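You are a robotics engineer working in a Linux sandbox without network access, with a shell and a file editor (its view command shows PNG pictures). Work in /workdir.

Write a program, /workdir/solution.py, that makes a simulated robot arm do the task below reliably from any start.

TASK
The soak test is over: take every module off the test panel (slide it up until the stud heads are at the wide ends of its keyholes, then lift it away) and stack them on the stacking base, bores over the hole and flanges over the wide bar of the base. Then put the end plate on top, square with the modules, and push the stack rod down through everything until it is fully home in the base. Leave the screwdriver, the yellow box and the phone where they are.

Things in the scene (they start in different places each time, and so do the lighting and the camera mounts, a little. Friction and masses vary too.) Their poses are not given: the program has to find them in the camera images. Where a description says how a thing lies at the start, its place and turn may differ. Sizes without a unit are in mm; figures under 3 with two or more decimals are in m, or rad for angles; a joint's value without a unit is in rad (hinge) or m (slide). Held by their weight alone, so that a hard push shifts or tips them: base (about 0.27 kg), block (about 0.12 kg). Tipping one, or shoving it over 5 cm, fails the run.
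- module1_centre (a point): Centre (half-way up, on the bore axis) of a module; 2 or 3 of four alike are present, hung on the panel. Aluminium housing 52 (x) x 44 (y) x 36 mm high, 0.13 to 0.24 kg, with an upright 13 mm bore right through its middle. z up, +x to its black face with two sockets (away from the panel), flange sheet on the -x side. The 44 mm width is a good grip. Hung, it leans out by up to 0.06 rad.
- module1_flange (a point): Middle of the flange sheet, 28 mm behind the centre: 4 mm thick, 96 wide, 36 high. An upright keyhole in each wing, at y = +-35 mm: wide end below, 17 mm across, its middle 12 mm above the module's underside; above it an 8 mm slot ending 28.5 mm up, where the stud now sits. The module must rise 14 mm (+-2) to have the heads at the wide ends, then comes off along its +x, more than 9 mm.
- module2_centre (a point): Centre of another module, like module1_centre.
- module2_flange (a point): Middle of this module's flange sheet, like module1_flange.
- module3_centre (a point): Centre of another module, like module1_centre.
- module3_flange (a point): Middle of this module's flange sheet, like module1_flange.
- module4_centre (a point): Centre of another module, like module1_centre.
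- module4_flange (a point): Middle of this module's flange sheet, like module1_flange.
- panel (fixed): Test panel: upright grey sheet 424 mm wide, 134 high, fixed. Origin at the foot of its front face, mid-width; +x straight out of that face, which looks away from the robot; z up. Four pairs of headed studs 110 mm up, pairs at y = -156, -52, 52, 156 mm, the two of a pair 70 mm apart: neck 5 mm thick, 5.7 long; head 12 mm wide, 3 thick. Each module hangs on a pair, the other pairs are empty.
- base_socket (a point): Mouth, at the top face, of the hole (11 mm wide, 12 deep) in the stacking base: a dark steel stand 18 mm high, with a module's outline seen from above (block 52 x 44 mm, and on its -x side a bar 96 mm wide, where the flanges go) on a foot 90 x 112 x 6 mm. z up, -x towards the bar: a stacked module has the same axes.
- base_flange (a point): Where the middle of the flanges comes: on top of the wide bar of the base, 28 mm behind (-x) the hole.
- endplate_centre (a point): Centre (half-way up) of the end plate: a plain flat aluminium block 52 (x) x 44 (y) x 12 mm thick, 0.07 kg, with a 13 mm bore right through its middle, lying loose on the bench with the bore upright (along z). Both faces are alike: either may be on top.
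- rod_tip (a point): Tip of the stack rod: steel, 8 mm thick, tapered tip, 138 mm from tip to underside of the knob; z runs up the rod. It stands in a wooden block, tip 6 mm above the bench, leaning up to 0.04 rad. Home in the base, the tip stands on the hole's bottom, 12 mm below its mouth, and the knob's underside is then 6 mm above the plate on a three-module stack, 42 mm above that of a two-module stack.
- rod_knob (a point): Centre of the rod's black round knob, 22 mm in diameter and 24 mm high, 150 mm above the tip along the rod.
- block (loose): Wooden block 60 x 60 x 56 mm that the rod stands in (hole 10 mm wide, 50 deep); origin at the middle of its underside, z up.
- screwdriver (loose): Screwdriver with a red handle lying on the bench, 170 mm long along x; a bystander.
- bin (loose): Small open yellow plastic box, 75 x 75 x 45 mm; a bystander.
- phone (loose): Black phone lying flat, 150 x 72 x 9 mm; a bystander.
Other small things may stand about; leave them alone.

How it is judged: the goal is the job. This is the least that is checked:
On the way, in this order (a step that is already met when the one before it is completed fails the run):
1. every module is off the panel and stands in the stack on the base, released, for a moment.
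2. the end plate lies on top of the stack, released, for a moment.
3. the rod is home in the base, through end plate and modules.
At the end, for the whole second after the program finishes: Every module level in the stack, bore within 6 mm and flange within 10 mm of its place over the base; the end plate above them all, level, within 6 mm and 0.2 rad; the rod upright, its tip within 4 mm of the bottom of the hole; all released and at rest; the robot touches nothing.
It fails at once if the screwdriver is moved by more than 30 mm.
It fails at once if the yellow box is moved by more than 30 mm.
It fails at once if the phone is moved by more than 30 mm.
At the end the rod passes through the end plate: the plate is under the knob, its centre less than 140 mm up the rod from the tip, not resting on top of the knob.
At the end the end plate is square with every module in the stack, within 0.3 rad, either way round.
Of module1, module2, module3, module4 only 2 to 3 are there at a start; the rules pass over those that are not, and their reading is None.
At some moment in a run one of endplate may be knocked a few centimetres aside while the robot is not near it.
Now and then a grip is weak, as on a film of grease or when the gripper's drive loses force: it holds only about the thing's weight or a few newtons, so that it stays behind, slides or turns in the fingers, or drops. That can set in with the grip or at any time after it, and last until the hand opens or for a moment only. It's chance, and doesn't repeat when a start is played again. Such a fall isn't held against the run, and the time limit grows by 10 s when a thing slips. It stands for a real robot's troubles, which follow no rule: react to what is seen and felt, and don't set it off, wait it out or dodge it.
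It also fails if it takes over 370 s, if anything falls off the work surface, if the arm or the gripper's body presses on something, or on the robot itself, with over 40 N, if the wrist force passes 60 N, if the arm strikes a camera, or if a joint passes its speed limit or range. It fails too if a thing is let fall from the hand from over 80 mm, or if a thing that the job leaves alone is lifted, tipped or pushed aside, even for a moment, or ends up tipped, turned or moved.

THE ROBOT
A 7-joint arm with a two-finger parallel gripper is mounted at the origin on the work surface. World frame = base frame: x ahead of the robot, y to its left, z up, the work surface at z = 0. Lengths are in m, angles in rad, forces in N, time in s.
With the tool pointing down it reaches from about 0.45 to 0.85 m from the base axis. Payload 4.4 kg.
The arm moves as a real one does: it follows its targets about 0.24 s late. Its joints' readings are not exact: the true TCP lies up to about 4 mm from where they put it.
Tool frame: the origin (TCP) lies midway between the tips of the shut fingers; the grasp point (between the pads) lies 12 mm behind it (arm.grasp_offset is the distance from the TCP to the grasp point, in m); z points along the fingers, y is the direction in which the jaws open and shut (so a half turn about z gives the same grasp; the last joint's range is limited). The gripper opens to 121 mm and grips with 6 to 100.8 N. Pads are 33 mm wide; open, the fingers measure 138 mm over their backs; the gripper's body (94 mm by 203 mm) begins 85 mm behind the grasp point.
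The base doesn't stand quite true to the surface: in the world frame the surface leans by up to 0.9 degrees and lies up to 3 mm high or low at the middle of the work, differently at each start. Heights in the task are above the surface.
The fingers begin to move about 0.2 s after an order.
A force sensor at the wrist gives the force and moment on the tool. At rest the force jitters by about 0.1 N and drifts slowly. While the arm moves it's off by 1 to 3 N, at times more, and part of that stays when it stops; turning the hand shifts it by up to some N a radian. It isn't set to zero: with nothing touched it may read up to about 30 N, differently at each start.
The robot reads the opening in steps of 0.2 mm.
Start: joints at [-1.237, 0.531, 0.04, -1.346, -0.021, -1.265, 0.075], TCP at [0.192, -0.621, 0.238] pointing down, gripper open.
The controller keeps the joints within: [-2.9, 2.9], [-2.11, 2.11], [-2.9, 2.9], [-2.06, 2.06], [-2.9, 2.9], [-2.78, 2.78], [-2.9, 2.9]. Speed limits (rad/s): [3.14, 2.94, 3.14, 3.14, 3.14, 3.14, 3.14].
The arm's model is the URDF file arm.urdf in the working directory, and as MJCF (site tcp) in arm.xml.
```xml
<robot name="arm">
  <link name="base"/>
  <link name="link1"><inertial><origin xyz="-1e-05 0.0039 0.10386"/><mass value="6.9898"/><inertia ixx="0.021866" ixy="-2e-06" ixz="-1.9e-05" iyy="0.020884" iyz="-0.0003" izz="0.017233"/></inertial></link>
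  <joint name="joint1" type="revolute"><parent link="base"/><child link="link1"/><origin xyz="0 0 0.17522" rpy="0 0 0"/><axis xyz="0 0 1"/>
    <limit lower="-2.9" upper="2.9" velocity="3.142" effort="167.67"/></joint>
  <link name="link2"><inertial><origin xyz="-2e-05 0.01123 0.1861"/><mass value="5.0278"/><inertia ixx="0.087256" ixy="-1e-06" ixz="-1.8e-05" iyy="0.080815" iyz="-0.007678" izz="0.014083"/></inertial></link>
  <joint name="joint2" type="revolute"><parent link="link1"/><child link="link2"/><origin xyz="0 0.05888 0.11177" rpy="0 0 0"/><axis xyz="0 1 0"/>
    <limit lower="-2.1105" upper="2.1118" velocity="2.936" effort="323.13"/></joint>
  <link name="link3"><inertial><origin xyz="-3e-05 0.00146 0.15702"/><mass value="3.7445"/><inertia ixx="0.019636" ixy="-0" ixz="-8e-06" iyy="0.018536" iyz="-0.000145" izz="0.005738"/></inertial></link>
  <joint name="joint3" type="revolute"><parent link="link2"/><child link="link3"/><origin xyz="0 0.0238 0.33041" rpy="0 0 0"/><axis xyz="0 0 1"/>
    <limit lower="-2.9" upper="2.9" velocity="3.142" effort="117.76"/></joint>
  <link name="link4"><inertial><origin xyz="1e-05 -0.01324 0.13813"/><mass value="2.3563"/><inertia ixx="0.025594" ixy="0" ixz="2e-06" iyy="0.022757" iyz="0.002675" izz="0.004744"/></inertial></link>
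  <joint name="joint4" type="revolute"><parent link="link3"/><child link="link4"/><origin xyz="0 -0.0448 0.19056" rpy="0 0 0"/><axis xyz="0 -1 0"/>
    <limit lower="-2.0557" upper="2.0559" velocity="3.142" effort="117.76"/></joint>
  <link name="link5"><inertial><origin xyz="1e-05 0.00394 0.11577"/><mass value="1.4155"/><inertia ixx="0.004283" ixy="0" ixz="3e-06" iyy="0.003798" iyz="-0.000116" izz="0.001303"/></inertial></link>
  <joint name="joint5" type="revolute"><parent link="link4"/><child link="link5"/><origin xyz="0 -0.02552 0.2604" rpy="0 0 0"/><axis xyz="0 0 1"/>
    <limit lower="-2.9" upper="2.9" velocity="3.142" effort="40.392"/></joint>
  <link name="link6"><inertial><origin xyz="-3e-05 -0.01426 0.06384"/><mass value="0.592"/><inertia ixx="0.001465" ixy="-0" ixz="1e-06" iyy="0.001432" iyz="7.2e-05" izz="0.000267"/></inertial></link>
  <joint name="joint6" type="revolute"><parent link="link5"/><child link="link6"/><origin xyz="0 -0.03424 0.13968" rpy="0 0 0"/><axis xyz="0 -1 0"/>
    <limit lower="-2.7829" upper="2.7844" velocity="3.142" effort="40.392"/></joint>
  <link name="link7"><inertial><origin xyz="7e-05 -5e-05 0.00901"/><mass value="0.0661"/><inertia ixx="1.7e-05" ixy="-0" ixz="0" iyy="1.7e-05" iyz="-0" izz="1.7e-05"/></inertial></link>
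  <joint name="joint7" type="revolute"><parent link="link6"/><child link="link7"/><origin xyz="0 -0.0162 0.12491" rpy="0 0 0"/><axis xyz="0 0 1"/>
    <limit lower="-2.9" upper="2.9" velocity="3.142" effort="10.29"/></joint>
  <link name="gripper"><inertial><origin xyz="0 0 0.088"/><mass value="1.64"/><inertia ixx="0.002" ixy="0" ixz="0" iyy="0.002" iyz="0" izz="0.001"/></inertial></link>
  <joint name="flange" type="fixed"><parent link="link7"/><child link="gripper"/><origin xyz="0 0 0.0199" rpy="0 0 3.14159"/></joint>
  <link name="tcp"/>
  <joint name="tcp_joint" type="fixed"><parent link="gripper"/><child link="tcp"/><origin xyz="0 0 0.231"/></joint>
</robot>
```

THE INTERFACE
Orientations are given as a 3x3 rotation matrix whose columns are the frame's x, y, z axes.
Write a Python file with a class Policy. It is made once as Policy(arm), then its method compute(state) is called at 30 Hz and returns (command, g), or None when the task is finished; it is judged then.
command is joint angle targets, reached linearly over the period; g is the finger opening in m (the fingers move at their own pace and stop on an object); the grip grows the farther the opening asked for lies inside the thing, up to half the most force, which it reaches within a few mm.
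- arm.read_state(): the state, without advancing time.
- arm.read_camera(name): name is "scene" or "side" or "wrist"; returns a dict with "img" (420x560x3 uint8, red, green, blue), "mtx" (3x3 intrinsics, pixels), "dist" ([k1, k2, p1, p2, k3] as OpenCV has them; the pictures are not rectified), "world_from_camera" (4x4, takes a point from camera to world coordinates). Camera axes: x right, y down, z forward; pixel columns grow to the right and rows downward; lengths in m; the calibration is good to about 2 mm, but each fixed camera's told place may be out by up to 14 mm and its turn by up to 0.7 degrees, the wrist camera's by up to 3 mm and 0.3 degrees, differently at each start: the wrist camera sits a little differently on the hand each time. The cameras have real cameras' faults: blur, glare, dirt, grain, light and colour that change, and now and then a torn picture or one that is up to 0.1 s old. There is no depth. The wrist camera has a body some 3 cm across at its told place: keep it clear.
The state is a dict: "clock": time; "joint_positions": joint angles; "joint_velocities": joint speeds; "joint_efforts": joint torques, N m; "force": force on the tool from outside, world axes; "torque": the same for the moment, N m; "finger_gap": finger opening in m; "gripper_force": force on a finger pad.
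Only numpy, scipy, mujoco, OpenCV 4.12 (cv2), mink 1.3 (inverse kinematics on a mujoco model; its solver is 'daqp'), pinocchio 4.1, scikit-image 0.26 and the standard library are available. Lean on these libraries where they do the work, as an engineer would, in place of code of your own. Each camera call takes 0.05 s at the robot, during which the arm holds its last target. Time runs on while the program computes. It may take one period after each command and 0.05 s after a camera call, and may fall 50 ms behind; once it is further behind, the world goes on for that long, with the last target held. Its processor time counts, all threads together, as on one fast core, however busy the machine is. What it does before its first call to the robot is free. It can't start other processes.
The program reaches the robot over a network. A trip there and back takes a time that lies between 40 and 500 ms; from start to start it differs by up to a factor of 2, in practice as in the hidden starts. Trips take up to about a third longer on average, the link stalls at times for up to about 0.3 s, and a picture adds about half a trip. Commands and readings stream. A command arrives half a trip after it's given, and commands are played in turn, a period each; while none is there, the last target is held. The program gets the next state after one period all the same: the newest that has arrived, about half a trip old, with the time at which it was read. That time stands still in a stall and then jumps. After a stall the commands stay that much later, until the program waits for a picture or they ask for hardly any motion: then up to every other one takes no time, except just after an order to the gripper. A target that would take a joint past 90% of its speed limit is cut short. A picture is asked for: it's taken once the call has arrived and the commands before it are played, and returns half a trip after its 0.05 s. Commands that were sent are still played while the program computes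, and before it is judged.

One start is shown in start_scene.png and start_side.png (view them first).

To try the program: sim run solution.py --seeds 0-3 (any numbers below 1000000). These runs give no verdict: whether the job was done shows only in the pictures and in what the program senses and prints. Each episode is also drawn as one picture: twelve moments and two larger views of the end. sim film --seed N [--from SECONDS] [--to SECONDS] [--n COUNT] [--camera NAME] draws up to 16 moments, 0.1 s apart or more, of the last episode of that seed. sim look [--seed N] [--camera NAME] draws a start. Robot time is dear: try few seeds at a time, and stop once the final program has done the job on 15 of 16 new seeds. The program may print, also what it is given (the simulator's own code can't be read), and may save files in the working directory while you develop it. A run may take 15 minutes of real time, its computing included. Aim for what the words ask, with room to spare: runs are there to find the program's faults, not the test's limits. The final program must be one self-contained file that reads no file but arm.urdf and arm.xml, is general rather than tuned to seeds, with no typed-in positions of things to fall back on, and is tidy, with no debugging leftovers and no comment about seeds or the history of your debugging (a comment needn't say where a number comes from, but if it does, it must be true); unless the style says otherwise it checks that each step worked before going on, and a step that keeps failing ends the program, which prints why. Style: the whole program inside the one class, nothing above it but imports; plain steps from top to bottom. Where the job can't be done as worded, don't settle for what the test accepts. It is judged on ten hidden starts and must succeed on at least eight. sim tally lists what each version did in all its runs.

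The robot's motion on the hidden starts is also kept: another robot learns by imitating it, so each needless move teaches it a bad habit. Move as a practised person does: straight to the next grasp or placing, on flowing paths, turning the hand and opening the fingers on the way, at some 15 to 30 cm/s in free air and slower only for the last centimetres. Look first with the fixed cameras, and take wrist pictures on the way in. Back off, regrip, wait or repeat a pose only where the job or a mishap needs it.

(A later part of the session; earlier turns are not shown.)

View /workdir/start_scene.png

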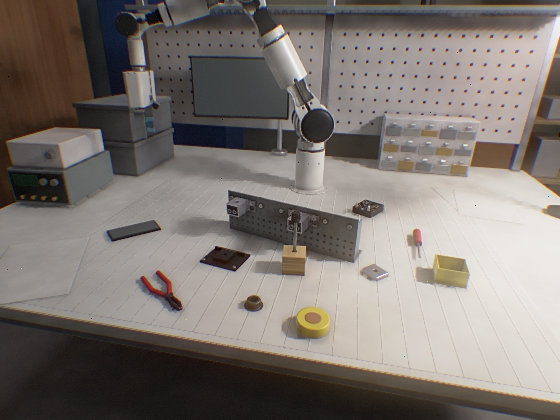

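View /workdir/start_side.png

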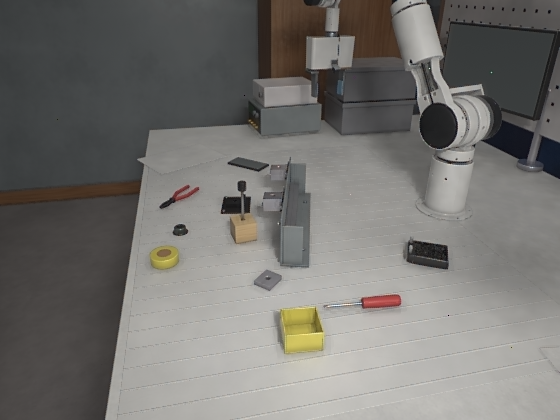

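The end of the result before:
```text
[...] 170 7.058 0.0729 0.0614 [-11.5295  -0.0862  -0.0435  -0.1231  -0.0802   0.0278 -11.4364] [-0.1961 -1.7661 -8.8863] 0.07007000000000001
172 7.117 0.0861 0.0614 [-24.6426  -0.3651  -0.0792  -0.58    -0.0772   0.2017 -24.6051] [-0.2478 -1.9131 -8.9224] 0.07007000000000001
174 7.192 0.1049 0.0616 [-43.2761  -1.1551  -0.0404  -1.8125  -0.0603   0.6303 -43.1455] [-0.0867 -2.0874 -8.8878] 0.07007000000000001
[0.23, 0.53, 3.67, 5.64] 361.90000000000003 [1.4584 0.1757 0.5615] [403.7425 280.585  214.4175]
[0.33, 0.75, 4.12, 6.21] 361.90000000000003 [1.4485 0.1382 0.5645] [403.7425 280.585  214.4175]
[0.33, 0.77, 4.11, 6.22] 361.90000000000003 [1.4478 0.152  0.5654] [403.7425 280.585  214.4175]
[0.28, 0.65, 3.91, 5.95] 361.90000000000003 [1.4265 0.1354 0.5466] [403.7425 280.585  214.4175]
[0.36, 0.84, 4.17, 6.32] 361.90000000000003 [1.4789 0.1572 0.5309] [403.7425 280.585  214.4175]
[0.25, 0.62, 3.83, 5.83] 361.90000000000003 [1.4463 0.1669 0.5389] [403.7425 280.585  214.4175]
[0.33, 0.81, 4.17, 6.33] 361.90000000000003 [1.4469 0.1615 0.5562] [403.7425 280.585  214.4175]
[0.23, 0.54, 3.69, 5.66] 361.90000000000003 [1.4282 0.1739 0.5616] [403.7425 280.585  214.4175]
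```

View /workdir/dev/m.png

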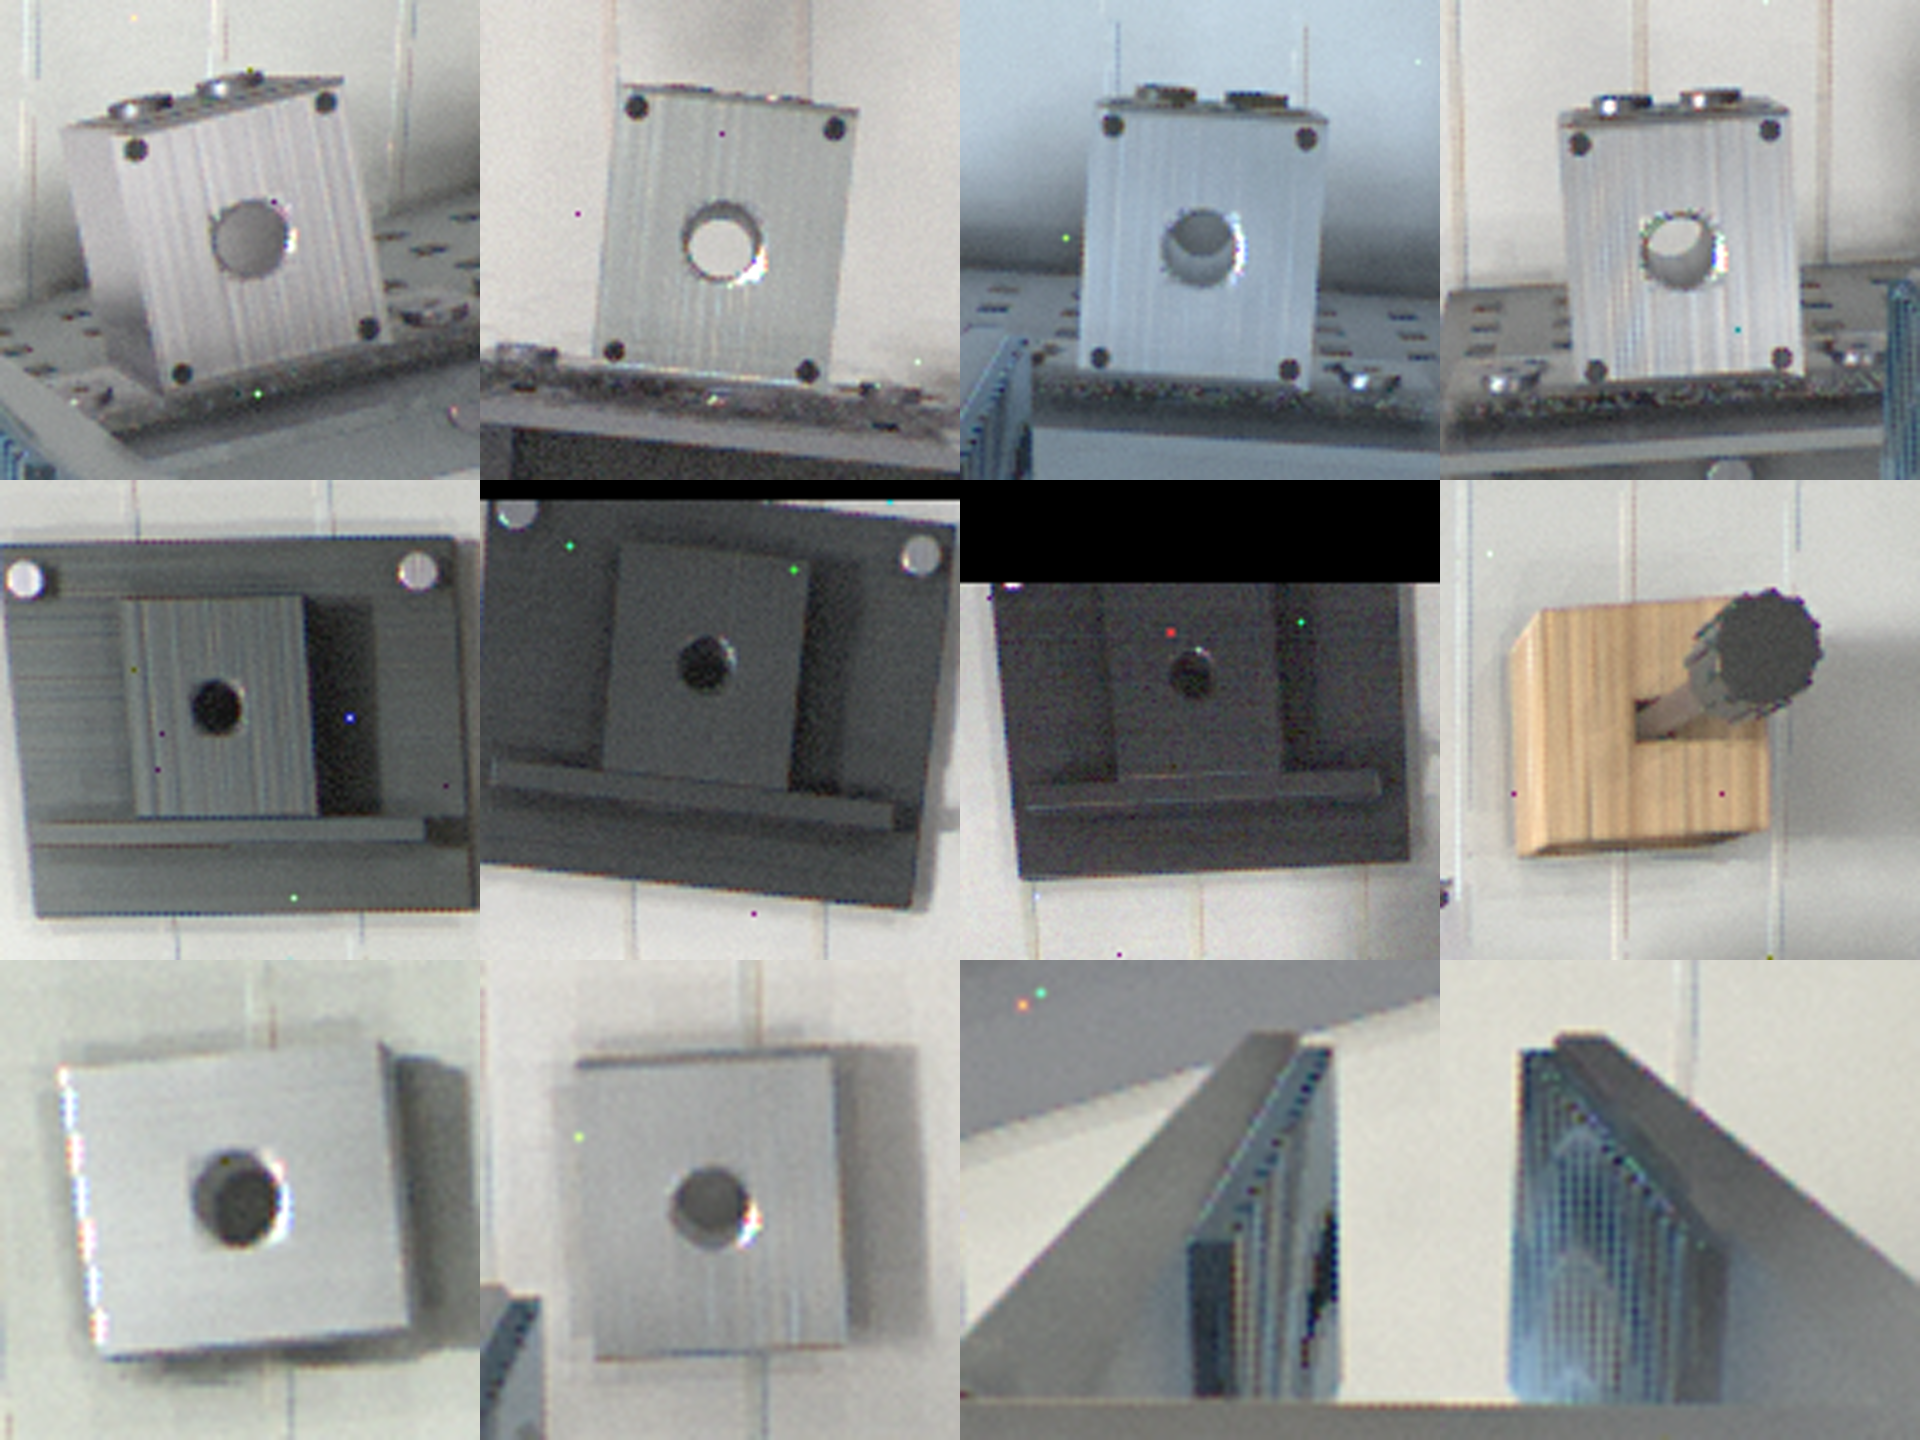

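```bash
cd /workdir; cat > dev/rect.py <<'E'
import pickle,cv2,numpy as np
from scipy.spatial.transform import Rotation as Ro
def back(p,u,v,z):
    n=cv2.undistortPoints(np.array([[[u,v]]],float),p['mtx'],p['dist'])[0,0]; W=p['world_from_camera']; d=W[:3,:3]@[*n,1]; return W[:3,3]+d*(z-W[2,3])/d[2]
def proj(p,X):
    W=np.linalg.inv(p['world_from_camera']); return cv2.projectPoints(X.reshape(-1,3).astype(float),cv2.Rodrigues(W[:3,:3])[0],W[:3,3],p['mtx'],p['dist'])[0].reshape(X.shape[:-1]+(2,))
def rect(p,c,yaw,r,n=600):
    g=np.linspace(r,-r,n); x,y=np.meshgrid(g,g,indexing='ij'); X=np.stack([x,y,0*x],-1)@Ro.from_euler('z',yaw).as_matrix().T+c
    uv=proj(p,X).astype('f4'); im=cv2.remap(p['img'][...,::-1],uv,None,cv2.INTER_CUBIC)
    im=np.clip(255*(im/np.percentile(im,99))**.7,0,255).astype('uint8')
    for k in np.arange(-100,101,10):
        i=int(round((r-k/1000)/(2*r)*(n-1)))
        if 0<=i<n: im[i,::6]=(0,0,255) if k else (0,255,0); im[::6,i]=(0,0,255) if k else (0,255,0)
    return im
def L(s): return pickle.load(open(f'data/s{s}.pkl','rb'))
E
python - <<'E'
import sys; sys.path.insert(0,'dev')
from rect import *
from scipy.optimize import least_squares
from scipy.signal import lsim
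for s in [2,5,8,11]:
    P,Lg=L(s); t=np.array([l[0]['clock'] for l in Lg]); Q=np.array([l[0]['joint_positions'] for l in Lg]); C=np.array([l[1] for l in Lg])
    n=80; tt=np.arange(n)/30
    for j in (0,3):
      def f(x):
        T=np.arange(0,n/30,1/240); u=np.interp(T-x[0],tt,C[1:n+1,j]-C[1,j]); y=lsim(([1],[x[2],x[1],1]),u,T)[1]
        return np.interp(t[2:n]-t[2]+1/30,T,y)+C[1,j]-Q[2:n,j]
      r=least_squares(f,[.2,.15,.006],bounds=([0,0,1e-4],[1,1,1])); print(s,j,r.x,np.abs(r.fun).max())
ims=[]
for s,k,u,v,z,yaw,r in [(7,3,275,205,.12,-0.04,.04),(5,3,280.5,131,.12,-0.09,.04),(4,3,124.5,88.5,.018,0.0,.07),(4,3,124.5,88.5,.006,0.0,.07),(10,3,268.5,40.5,.018,-0.09,.07),(5,3,280,131,.134,-0.09,.15)]:
    p=L(s)[0][k]; c=back(p,u,v,z if z!=.006 else .018); c[2]=z; ims.append(rect(p,c,yaw,r))
cv2.imwrite('dev/m.png',np.vstack([np.hstack(ims[i:i+3]) for i in range(0,6,3)]))
E
```

View /workdir/dev/m.png

```text
2 0 [2.76942886e-01 1.21107936e-01 1.00000916e-04] 0.02444830883709659
2 3 [0.12179089 0.26790773 0.03452463] 0.00912330454771193
5 0 [3.83332937e-01 1.35333209e-01 1.28181772e-04] 0.02444855396938883
5 3 [0.27737999 0.23523453 0.02049705] 0.009093438764917527
8 0 [1.44912410e-12 6.08097977e-01 1.68898581e-01] 0.05230082908508771
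8 3 [0.16634697 0.34820823 0.0622554 ] 0.009806167075296024
11 0 [2.91687889e-01 1.25218116e-01 1.89391529e-04] 0.024459012250030332
11 3 [0.18318631 0.22985556 0.01890121] 0.009084305237031298
```

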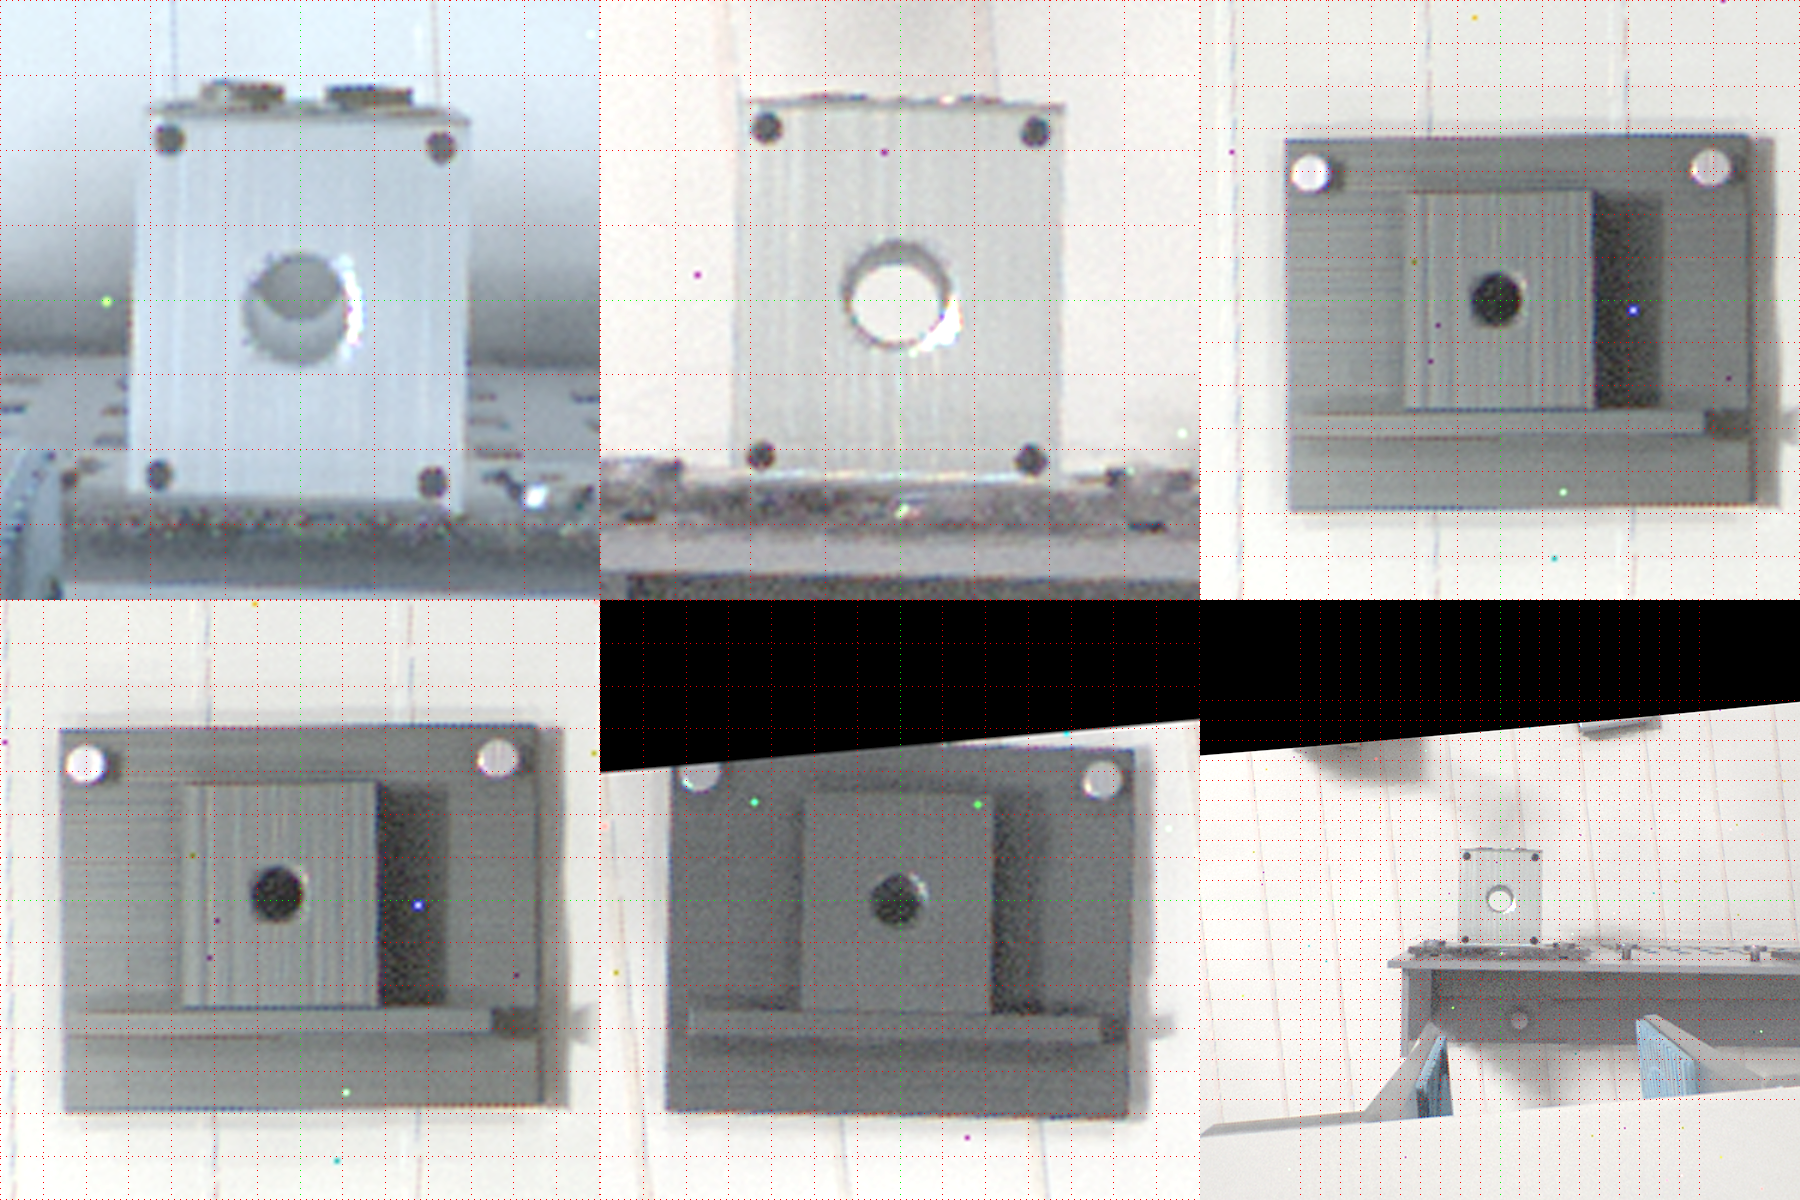

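```bash
cd /workdir; cat > dev/vis.py <<'E'
import cv2, numpy as np
from scipy.spatial.transform import Rotation
class V:
    def __init__(self):
        self.build_models()
    @staticmethod
    def matrix(pose):
        frame = np.eye(4)
        frame[:3, :3] = Rotation.from_euler('ZYX', pose[3:]).as_matrix()
        frame[:3, 3] = pose[:3]
        return frame

    @staticmethod
    def edge(start, end, outward, sign, pieces=2, weight=1.0):
        points = np.linspace(start, end, 4 * pieces + 2)[1:-1].reshape(pieces, 4, 3) / 1000
        return [(p, np.tile(outward, (4, 1)), sign, weight) for p in points]
    @staticmethod
    def ring(centre, radius, sign, pieces=4, weight=1.0):
        angle = (np.arange(4 * pieces) - 1.5) * np.pi / (2 * pieces)
        normals = np.stack([np.cos(angle), np.sin(angle), 0 * angle], -1).reshape(pieces, 4, 3)
        return [((centre + radius * n) / 1000, n, sign, weight) for n in normals]
    def rectangle(self, back, front, half, z, sign, pieces=2, weight=1.0):
        return (self.edge((front, -half, z), (front, half, z), (1, 0, 0), sign, pieces, weight)
                + self.edge((back, -half, z), (back, half, z), (-1, 0, 0), sign, pieces, weight)
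                + self.edge((back, half, z), (front, half, z), (0, 1, 0), sign, pieces, weight)
                + self.edge((back, -half, z), (front, -half, z), (0, -1, 0), sign, pieces, weight))
    def build_models(self):
        edge, ring, rectangle = self.edge, self.ring, self.rectangle
        marks = {}
        marks['panel'] = (edge((0, -212, 134), (0, 212, 134), (0, 0, 1), 1, 5)
            + edge((0, -212, 0), (0, 212, 0), (0, 0, -1), 1, 5)
            + edge((0, 212, 0), (0, 212, 134), (0, 1, 0), 1, 2,1.5)
            + edge((0, -212, 0), (0, -212, 134), (0, -1, 0), 1, 2,1.5))
        marks['module'] = (rectangle(-26, 26, 22, 18, 0, weight=0.4) + ring((0, 0, 18), 6.8, 0, 4, 0.5)
            + [m for x in (-22, 22) for y in (-18, 18) for m in ring((x, y, 18), 2.1, 1)])
        marks['base'] = (rectangle(-51, 39, 56, -12, 1, 3) + ring((0, 0, 0), 5.5, 1)
            + ring((31, 48, -10), 4.4, -1, weight=0.5) + ring((31, -48, -10), 4.4, -1, weight=0.5))
        marks['plate'] = rectangle(-26, 26, 22, 6, 0) + ring((0, 0, 6), 6.8, 1, 4, 1.5)
        marks['block'] = rectangle(-30, 30, 30, 56, 1)
        marks['knob'] = ring((0, 0, 12), 11.3, 1, 8)
        self.models = {name: [np.array(part, float) for part in zip(*m)] for name, m in marks.items()}

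    def develop(self, shot, gap=None):
        image = cv2.undistort(shot['img'], shot['mtx'], shot['dist']) if gap is not None else shot['img']
        grey = cv2.cvtColor(image, cv2.COLOR_RGB2GRAY)
        median = cv2.medianBlur(grey, 3)
        grey = np.where(cv2.absdiff(grey, median) > 25, median, grey).astype(np.float32)
        grey = np.log(cv2.GaussianBlur(grey, (0, 0), 0.7) + 15)
        colour = cv2.GaussianBlur(image, (0, 0), 1.0).astype(np.float32) + 15
        warm = np.log(colour[..., 2] / colour[..., 0])
        hidden=np.zeros(grey.shape,np.uint8)
        if gap is not None:
            hidden[284:]=1
            for s in (1,-1):
                u=np.array([[gap/2-.002,0],[gap/2+.01,0]])
                c=280.6+403.7*(0.0104+s*(gap/2-.002))/.217
                cv2.fillPoly(hidden,[np.int32([[c,224],[c+s*20,224],[c+s*95,284],[c,284]])],1)
        grey[hidden>0]=np.nan; warm[hidden>0]=np.nan
        return {'grey': grey, 'warm': warm, 'mtx': shot['mtx'], 'camera': shot['world_from_camera']}

    @staticmethod
    def project(picture, points):
        camera = picture['camera']
        seen = (points - camera[:3, 3]) @ (camera[:3, :3] @ picture['mtx'].T)
        return seen[..., :2] / seen[..., 2:]
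    @staticmethod
    def sample(image, pixels):
        flat = pixels.reshape(len(pixels), -1, 2).astype(np.float32)
        return cv2.remap(image, flat, None, cv2.INTER_LINEAR, borderValue=np.nan).reshape(pixels.shape[:-1])

    def search(self, name, picture, near, span, yaws, step, count=1):
        points, normals, signs, weights = self.models[name]
        image = picture['warm' if name == 'block' else 'grey']
        pairs = np.stack([points + step * normals, points - step * normals])
        margin = int(np.linalg.norm(pairs[..., :2], axis=-1).max() / step) + 2
        nx, ny = (np.array(span) / step).astype(int)
        xs = near[0] + step * np.arange(-nx - margin, nx + margin + 1)
        ys = near[1] + step * np.arange(-ny - margin, ny + margin + 1)
        heights, layer = np.unique(pairs[..., 2].round(4), return_inverse=True)
        grid = np.stack(np.meshgrid(near[2] + heights, xs, ys, indexing='ij'), -1)[..., [1, 2, 0]]
        planes = np.array([self.sample(image, self.project(picture, g)) for g in grid])
        windows = np.lib.stride_tricks.sliding_window_view(planes, (2 * nx + 1, 2 * ny + 1), (1, 2))
        scores = []
        for yaw in yaws:
            cells = np.rint(pairs @ Rotation.from_euler('z', yaw).as_matrix().T / step).astype(int) + margin
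            score = 0
            for k, (sign, weight) in enumerate(zip(signs, weights)):
                values = windows[layer[:, k], cells[:, k, :, 0], cells[:, k, :, 1]].sum(1)
                contrast = (values[0] - values[1]) / 4
                contrast = sign * contrast if sign else np.abs(contrast)
                score = score + weight * np.fmax(contrast / (np.abs(contrast) + 0.15), -0.1)
            scores.append(score / weights.sum())
        scores = np.array(scores)
        found = []
        for _ in range(count):
            k, i, j = np.unravel_index(scores.argmax(), scores.shape)
            found.append((np.array([xs[i + margin], ys[j + margin], near[2], yaws[k], 0, 0]), scores[k, i, j]))
            r = int(0.03 / step)
            scores[:, max(i - r, 0):i + r + 1, max(j - r, 0):j + r + 1] = -1
        return found

    def fit(self, name, picture, pose, spread, reach=(3, 2, 1.5, 1.5)):
        points, normals, signs, weights = self.models[name]
        image = picture['warm' if name == 'block' else 'grey']
        def pixels(pose, points):
            frame = self.matrix(pose)
            return self.project(picture, points @ frame[:3, :3].T + frame[:3, 3])
        start, pose, spread = np.array(pose), np.array(pose), np.array(spread) + 1e-9
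        at = pixels(pose, points)
        across = pixels(pose, points + 1e-4 * normals) - at
        across /= np.linalg.norm(across, axis=-1, keepdims=True)
        slope = np.stack([((pixels(pose + 1e-5 * d, points) - at) * across).sum(-1).mean(1) / 1e-5 for d in np.eye(6)], 1)
        for limit in reach:
            offsets = np.arange(-limit - 0.75, limit + 0.8, 0.25)
            at = pixels(pose, points)
            profile = self.sample(image, at[:, :, None] + offsets[:, None] * across[:, :, None]).mean(1)
            rise = profile[:, 6:] - profile[:, :-6]
            seen = np.isfinite(rise).all(1)
            rise = np.nan_to_num(np.where(signs[:, None] == 0, np.abs(rise), signs[:, None] * rise)) * seen[:, None]
            offsets = offsets[3:-3]
            peak = np.maximum(rise.max(1), 1e-6)
            sharp = np.maximum(rise / peak[:, None] - 0.7, 1e-9)
            error = (sharp * offsets).sum(1) / sharp.sum(1)
            trust = weights * peak / (peak + 0.06)
            change = np.zeros(6)
            for _ in range(4):
                w = trust / (1 + ((error - slope @ change) / (0.35 * limit)) ** 2) / 0.3 ** 2
                change = np.linalg.solve(slope.T @ (w[:, None] * slope) + np.diag(spread ** -2),
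                                         slope.T @ (w * error) - (pose - start) / spread ** 2)
            pose += change
        left = error - slope @ change
        self.dbg=(left,peak,seen)
        quality = (trust * np.exp(-(left / 0.8) ** 2)).sum() / max(weights[seen].sum(), 0.6 * weights.sum())
        return pose, quality
    def draw(self,name,pic,pose,im,sc=1,col=(0,0,255)):
        F=self.matrix(pose); uv=self.project(pic,self.models[name][0]@F[:3,:3].T+F[:3,3]).reshape(-1,2)
        for u in uv: cv2.circle(im,tuple(int(x) for x in np.rint((u+.5)*sc-.5)),1,col,-1)
E
cat > dev/t1.py <<'E'
import sys,time; sys.path.insert(0,'dev')
from vis import *; from rect import L
np.set_printoptions(precision=4,suppress=True,linewidth=200)
v=V(); ims=[]
shots=[L(s)[0][0] for s in range(1,12)]
W=np.mean([s['world_from_camera'] for s in shots],0); W[:3,:3]=Rotation.from_matrix(W[:3,:3]).as_matrix()
shots+=[dict(shots[0],img=cv2.imread(f'pics/look_{i}.png')[...,::-1].copy(),world_from_camera=W) for i in range(5,44)]
for n,sh in enumerate(shots):
    p=v.develop(sh); im=cv2.resize(sh['img'][...,::-1],None,fx=1,fy=1); out=[]
    for name,near,span,yaws,step,col in [('panel',(.5,0,0),(.2,.2),np.arange(-.9,.91,.05),.008,(0,0,255)),('base',(.62,0,.018),(.22,.4),np.arange(-.75,.76,.15),.005,(0,255,0)),('block',(.62,0,0),(.22,.4),np.arange(0,1.5,.26),.006,(255,0,0)),('plate',(.62,0,.006),(.22,.4),np.arange(0,3.1,.26),.004,(255,0,255))]:
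        t=time.process_time(); f=v.search(name,p,near,span,yaws,step,2); t=time.process_time()-t
        v.draw(name,p,f[0][0],im,1,col); out.append(f'{name} {f[0][0][[0,1,3]].round(2)} {f[0][1]:.2f} {f[1][1]:.2f} {t:.2f}')
    print(n+1,*out)
    im=im[165:335,100:500].copy(); cv2.putText(im,str(n+1),(3,15),0,0.5,(0,0,255),1); ims.append(im)
cv2.imwrite('dev/m.png',np.vstack([np.hstack(ims[i:i+5]) for i in range(0,50,5)]))
E
python dev/t1.py
```

View /workdir/dev/m.png

```text
1 panel [0.52 0.13 0.1 ] 0.62 0.57 0.02 base [0.6  0.27 0.15] 0.58 0.37 0.02 block [0.68 0.4  0.  ] 0.62 0.51 0.00 plate [ 0.42 -0.04  0.  ] 0.56 0.53 0.01
2 panel [ 0.48 -0.01  0.3 ] 0.73 0.58 0.02 base [ 0.56 -0.3   0.3 ] 0.57 0.40 0.02 block [0.63 0.13 0.26] 0.47 0.45 0.00 plate [ 0.53 -0.28  1.04] 0.62 0.62 0.01
3 panel [ 0.51 -0.02 -0.15] 0.82 0.67 0.02 base [0.62 0.04 0.  ] 0.65 0.42 0.02 block [0.64 0.23 0.  ] 0.50 0.49 0.00 plate [ 0.83 -0.28  1.56] 0.60 0.56 0.01
4 panel [0.4  0.   0.25] 0.72 0.65 0.02 base [0.55 0.24 0.  ] 0.68 0.40 0.02 block [ 0.83 -0.25  1.04] 0.58 0.48 0.00 plate [ 0.8  -0.02  0.  ] 0.60 0.60 0.01
5 panel [ 0.48 -0.06 -0.1 ] 0.79 0.67 0.02 base [ 0.66 -0.26 -0.15] 0.69 0.41 0.02 block [0.68 0.2  0.  ] 0.53 0.51 0.00 plate [ 0.64 -0.22  1.82] 0.65 0.65 0.01
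6 panel [0.48 0.02 0.15] 0.79 0.58 0.02 base [0.64 0.16 0.  ] 0.73 0.39 0.02 block [ 0.73 -0.26  1.04] 0.51 0.49 0.00 plate [ 0.64 -0.01  0.  ] 0.63 0.63 0.02
7 panel [ 0.43  0.06 -0.05] 0.80 0.55 0.02 base [0.62 0.24 0.  ] 0.73 0.41 0.02 block [ 0.84 -0.24  1.04] 0.56 0.48 0.00 plate [ 0.8  -0.02  0.52] 0.61 0.59 0.01
8 panel [0.54 0.17 0.3 ] 0.81 0.62 0.02 base [ 0.67  0.3  -0.3 ] 0.68 0.41 0.02 block [ 0.75 -0.11  0.  ] 0.48 0.46 0.00 plate [ 0.84 -0.02  0.  ] 0.62 0.62 0.02
9 panel [ 0.52 -0.01  0.2 ] 0.75 0.59 0.02 base [0.66 0.28 0.15] 0.43 0.42 0.02 block [0.7  0.05 1.3 ] 0.52 0.49 0.00 plate [ 0.82 -0.01  0.  ] 0.62 0.58 0.01
10 panel [ 0.45 -0.07  0.1 ] 0.83 0.58 0.02 base [ 0.62  0.11 -0.15] 0.71 0.39 0.02 block [0.62 0.4  0.52] 0.49 0.47 0.00 plate [ 0.82 -0.01  0.  ] 0.61 0.60 0.01
11 panel [ 0.48 -0.13 -0.75] 0.67 0.62 0.02 base [ 0.64 -0.11  0.  ] 0.76 0.41 0.02 block [0.63 0.39 1.3 ] 0.79 0.54 0.00 plate [ 0.62 -0.14  1.3 ] 0.62 0.62 0.01
12 panel [ 0.56  0.06 -0.3 ] 0.65 0.57 0.02 base [ 0.72 -0.02  0.3 ] 0.69 0.39 0.02 block [0.78 0.19 1.3 ] 0.54 0.47 0.00 plate [ 0.72 -0.02  0.26] 0.62 0.60 0.01
13 panel [ 0.59 -0.06  0.05] 0.76 0.57 0.02 base [0.67 0.2  0.3 ] 0.66 0.40 0.02 block [ 0.78 -0.01  0.  ] 0.59 0.58 0.00 plate [0.47 0.08 0.  ] 0.61 0.60 0.01
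14 panel [0.44 0.02 0.1 ] 0.73 0.62 0.02 base [ 0.62 -0.1  -0.3 ] 0.72 0.40 0.02 block [ 0.82 -0.25  1.04] 0.60 0.56 0.00 plate [ 0.61 -0.06  1.56] 0.62 0.61 0.01
15 panel [ 0.47 -0.01  0.05] 0.70 0.61 0.02 base [ 0.67  0.09 -0.15] 0.68 0.39 0.02 block [ 0.75 -0.09  0.  ] 0.48 0.43 0.00 plate [ 0.82 -0.02  0.  ] 0.58 0.55 0.01
16 panel [0.47 0.06 0.5 ] 0.70 0.54 0.02 base [0.62 0.04 0.15] 0.54 0.36 0.02 block [0.6  0.27 0.  ] 0.50 0.43 0.00 plate [ 0.82 -0.    0.  ] 0.50 0.50 0.01
17 panel [ 0.41 -0.17 -0.5 ] 0.72 0.65 0.02 base [0.64 0.02 0.3 ] 0.72 0.40 0.02 block [0.73 0.39 1.3 ] 0.51 0.48 0.00 plate [0.62 0.02 0.26] 0.67 0.64 0.01
18 panel [ 0.48  0.05 -0.2 ] 0.79 0.58 0.02 base [ 0.71 -0.   -0.3 ] 0.71 0.40 0.02 block [0.75 0.23 0.  ] 0.52 0.45 0.00 plate [ 0.7  -0.17  1.82] 0.59 0.58 0.01
19 panel [ 0.52  0.03 -0.25] 0.72 0.63 0.02 base [0.64 0.26 0.  ] 0.67 0.46 0.02 block [0.68 0.4  0.26] 0.73 0.54 0.00 plate [0.64 0.26 0.  ] 0.62 0.60 0.01
20 panel [ 0.44 -0.05 -0.15] 0.83 0.65 0.02 base [ 0.56 -0.02  0.15] 0.67 0.41 0.02 block [0.64 0.39 0.  ] 0.49 0.48 0.00 plate [ 0.82 -0.28  1.56] 0.60 0.56 0.01
21 panel [ 0.44  0.04 -0.35] 0.70 0.54 0.02 base [ 0.6  -0.16  0.  ] 0.58 0.33 0.02 block [0.58 0.06 0.  ] 0.52 0.41 0.00 plate [ 0.81 -0.02  0.  ] 0.50 0.50 0.01
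22 panel [ 0.47 -0.07 -0.35] 0.75 0.66 0.02 base [0.64 0.26 0.  ] 0.61 0.40 0.02 block [ 0.63 -0.17  0.  ] 0.54 0.47 0.00 plate [ 0.72 -0.03  1.3 ] 0.59 0.58 0.02
23 panel [0.58 0.06 0.15] 0.72 0.62 0.02 base [ 0.7  -0.01  0.15] 0.66 0.42 0.02 block [ 0.75 -0.2   0.  ] 0.57 0.49 0.00 plate [ 0.69 -0.01  0.26] 0.66 0.65 0.01
24 panel [ 0.49 -0.06  0.1 ] 0.85 0.66 0.02 base [ 0.68 -0.12  0.15] 0.73 0.41 0.02 block [0.67 0.4  0.52] 0.58 0.55 0.00 plate [ 0.66 -0.16  2.6 ] 0.64 0.63 0.01
25 panel [0.54 0.01 0.4 ] 0.58 0.49 0.02 base [0.65 0.12 0.  ] 0.64 0.37 0.02 block [ 0.84 -0.25  1.04] 0.47 0.46 0.00 plate [0.73 0.   2.08] 0.57 0.56 0.02
26 panel [ 0.45  0.02 -0.1 ] 0.78 0.65 0.02 base [ 0.6  -0.26 -0.3 ] 0.65 0.40 0.02 block [0.6  0.16 0.  ] 0.50 0.49 0.00 plate [ 0.58 -0.22  1.56] 0.65 0.62 0.01
27 panel [0.48 0.05 0.  ] 0.74 0.62 0.02 base [ 0.6   0.14 -0.3 ] 0.67 0.39 0.02 block [ 0.66 -0.05  0.  ] 0.51 0.49 0.00 plate [0.58 0.12 2.08] 0.63 0.60 0.01
28 panel [0.48 0.06 0.15] 0.83 0.62 0.02 base [0.68 0.06 0.15] 0.76 0.42 0.02 block [ 0.72 -0.14  0.  ] 0.50 0.49 0.00 plate [0.68 0.06 0.26] 0.69 0.67 0.01
29 panel [ 0.48 -0.06  0.05] 0.77 0.56 0.02 base [0.58 0.18 0.  ] 0.60 0.36 0.02 block [ 0.58 -0.22  0.  ] 0.49 0.41 0.00 plate [0.83 0.   0.  ] 0.53 0.51 0.01
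30 panel [ 0.48 -0.02 -0.05] 0.64 0.62 0.02 base [ 0.67  0.02 -0.3 ] 0.74 0.41 0.02 block [0.7  0.23 0.  ] 0.53 0.50 0.00 plate [0.66 0.02 2.86] 0.66 0.62 0.01
31 panel [0.48 0.01 0.1 ] 0.78 0.62 0.02 base [0.6  0.   0.45] 0.68 0.40 0.02 block [ 0.69 -0.17  1.3 ] 0.54 0.46 0.00 plate [ 0.82 -0.01  0.52] 0.63 0.60 0.01
32 panel [0.48 0.09 0.45] 0.77 0.59 0.02 base [ 0.64 -0.19  0.3 ] 0.67 0.44 0.02 block [ 0.84 -0.23  1.04] 0.57 0.56 0.00 plate [ 0.62 -0.22  2.86] 0.66 0.65 0.01
33 panel [ 0.52  0.02 -0.05] 0.78 0.60 0.02 base [ 0.64  0.12 -0.15] 0.66 0.40 0.02 block [ 0.66 -0.12  0.  ] 0.54 0.53 0.00 plate [ 0.83 -0.26  1.56] 0.61 0.61 0.01
34 panel [ 0.52  0.12 -0.05] 0.81 0.62 0.02 base [0.66 0.1  0.15] 0.68 0.42 0.02 block [ 0.72 -0.11  0.  ] 0.54 0.44 0.00 plate [ 0.43 -0.07  1.82] 0.61 0.59 0.01
35 panel [ 0.52 -0.12 -0.25] 0.76 0.61 0.02 base [ 0.62 -0.14 -0.15] 0.65 0.41 0.02 block [0.63 0.33 0.  ] 0.49 0.45 0.00 plate [ 0.82 -0.02  0.  ] 0.61 0.59 0.01
36 panel [ 0.54  0.04 -0.1 ] 0.75 0.63 0.02 base [ 0.66 -0.04  0.  ] 0.73 0.41 0.02 block [0.65 0.16 1.3 ] 0.51 0.47 0.00 plate [ 0.64 -0.04  0.  ] 0.66 0.63 0.01
37 panel [ 0.56  0.1  -0.05] 0.75 0.65 0.02 base [ 0.7  -0.02 -0.3 ] 0.72 0.44 0.02 block [0.66 0.37 0.52] 0.80 0.52 0.00 plate [ 0.7  -0.02  2.86] 0.68 0.62 0.01
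38 panel [ 0.52 -0.14 -0.15] 0.74 0.52 0.02 base [ 0.7  -0.22  0.15] 0.63 0.36 0.02 block [0.65 0.4  1.04] 0.59 0.54 0.00 plate [ 0.83 -0.01  0.52] 0.56 0.53 0.01
39 panel [ 0.52 -0.04  0.15] 0.78 0.66 0.02 base [0.64 0.02 0.3 ] 0.68 0.41 0.02 block [ 0.67 -0.19  0.26] 0.52 0.47 0.00 plate [ 0.63 -0.01  1.04] 0.60 0.60 0.01
40 panel [0.56 0.14 0.2 ] 0.76 0.56 0.02 base [ 0.61 -0.2  -0.15] 0.64 0.39 0.02 block [0.63 0.4  0.  ] 0.57 0.56 0.00 plate [ 0.84 -0.21  0.  ] 0.59 0.58 0.01
41 panel [ 0.47  0.08 -0.05] 0.81 0.66 0.02 base [ 0.55  0.02 -0.15] 0.70 0.40 0.02 block [ 0.63 -0.18  0.52] 0.49 0.47 0.00 plate [ 0.83 -0.02  0.  ] 0.63 0.61 0.01
42 panel [ 0.47 -0.02  0.  ] 0.71 0.56 0.02 base [0.56 0.16 0.  ] 0.67 0.39 0.02 block [ 0.82 -0.26  1.04] 0.61 0.59 0.00 plate [ 0.81 -0.02  0.52] 0.64 0.62 0.01
43 panel [ 0.49 -0.05  0.1 ] 0.78 0.61 0.02 base [ 0.68  0.2  -0.3 ] 0.64 0.39 0.02 block [0.7  0.02 0.  ] 0.55 0.54 0.00 plate [ 0.84 -0.01  0.  ] 0.59 0.55 0.01
44 panel [ 0.52 -0.12  0.  ] 0.74 0.53 0.02 base [ 0.62 -0.24 -0.3 ] 0.56 0.37 0.02 block [ 0.63 -0.01  0.  ] 0.52 0.45 0.00 plate [ 0.82 -0.28  1.56] 0.55 0.51 0.01
45 panel [ 0.55 -0.07 -0.25] 0.79 0.60 0.02 base [ 0.71  0.22 -0.15] 0.68 0.41 0.02 block [0.66 0.38 0.26] 0.78 0.60 0.00 plate [0.68 0.19 1.82] 0.69 0.68 0.01
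46 panel [ 0.46 -0.03  0.  ] 0.83 0.71 0.02 base [ 0.66 -0.2  -0.15] 0.65 0.40 0.02 block [ 0.84 -0.25  1.04] 0.59 0.55 0.00 plate [ 0.64 -0.21  0.  ] 0.67 0.62 0.01
47 panel [ 0.48 -0.02  0.1 ] 0.78 0.65 0.02 base [0.66 0.32 0.3 ] 0.74 0.40 0.02 block [ 0.65 -0.13  0.26] 0.54 0.50 0.00 plate [0.65 0.32 0.26] 0.65 0.62 0.01
48 panel [0.56 0.07 0.15] 0.76 0.59 0.02 base [ 0.7  -0.12  0.3 ] 0.66 0.40 0.02 block [0.65 0.4  1.04] 0.63 0.54 0.00 plate [ 0.69 -0.13  0.26] 0.66 0.64 0.01
49 panel [ 0.45 -0.09 -0.45] 0.77 0.67 0.02 base [ 0.55 -0.3   0.  ] 0.69 0.39 0.02 block [ 0.84 -0.24  1.04] 0.57 0.50 0.00 plate [ 0.52 -0.26  0.52] 0.61 0.59 0.01
50 panel [0.51 0.06 0.  ] 0.73 0.56 0.02 base [ 0.68 -0.22 -0.3 ] 0.66 0.42 0.02 block [0.7 0.  0. ] 0.60 0.53 0.00 plate [0.69 0.22 0.  ] 0.62 0.61 0.01
```

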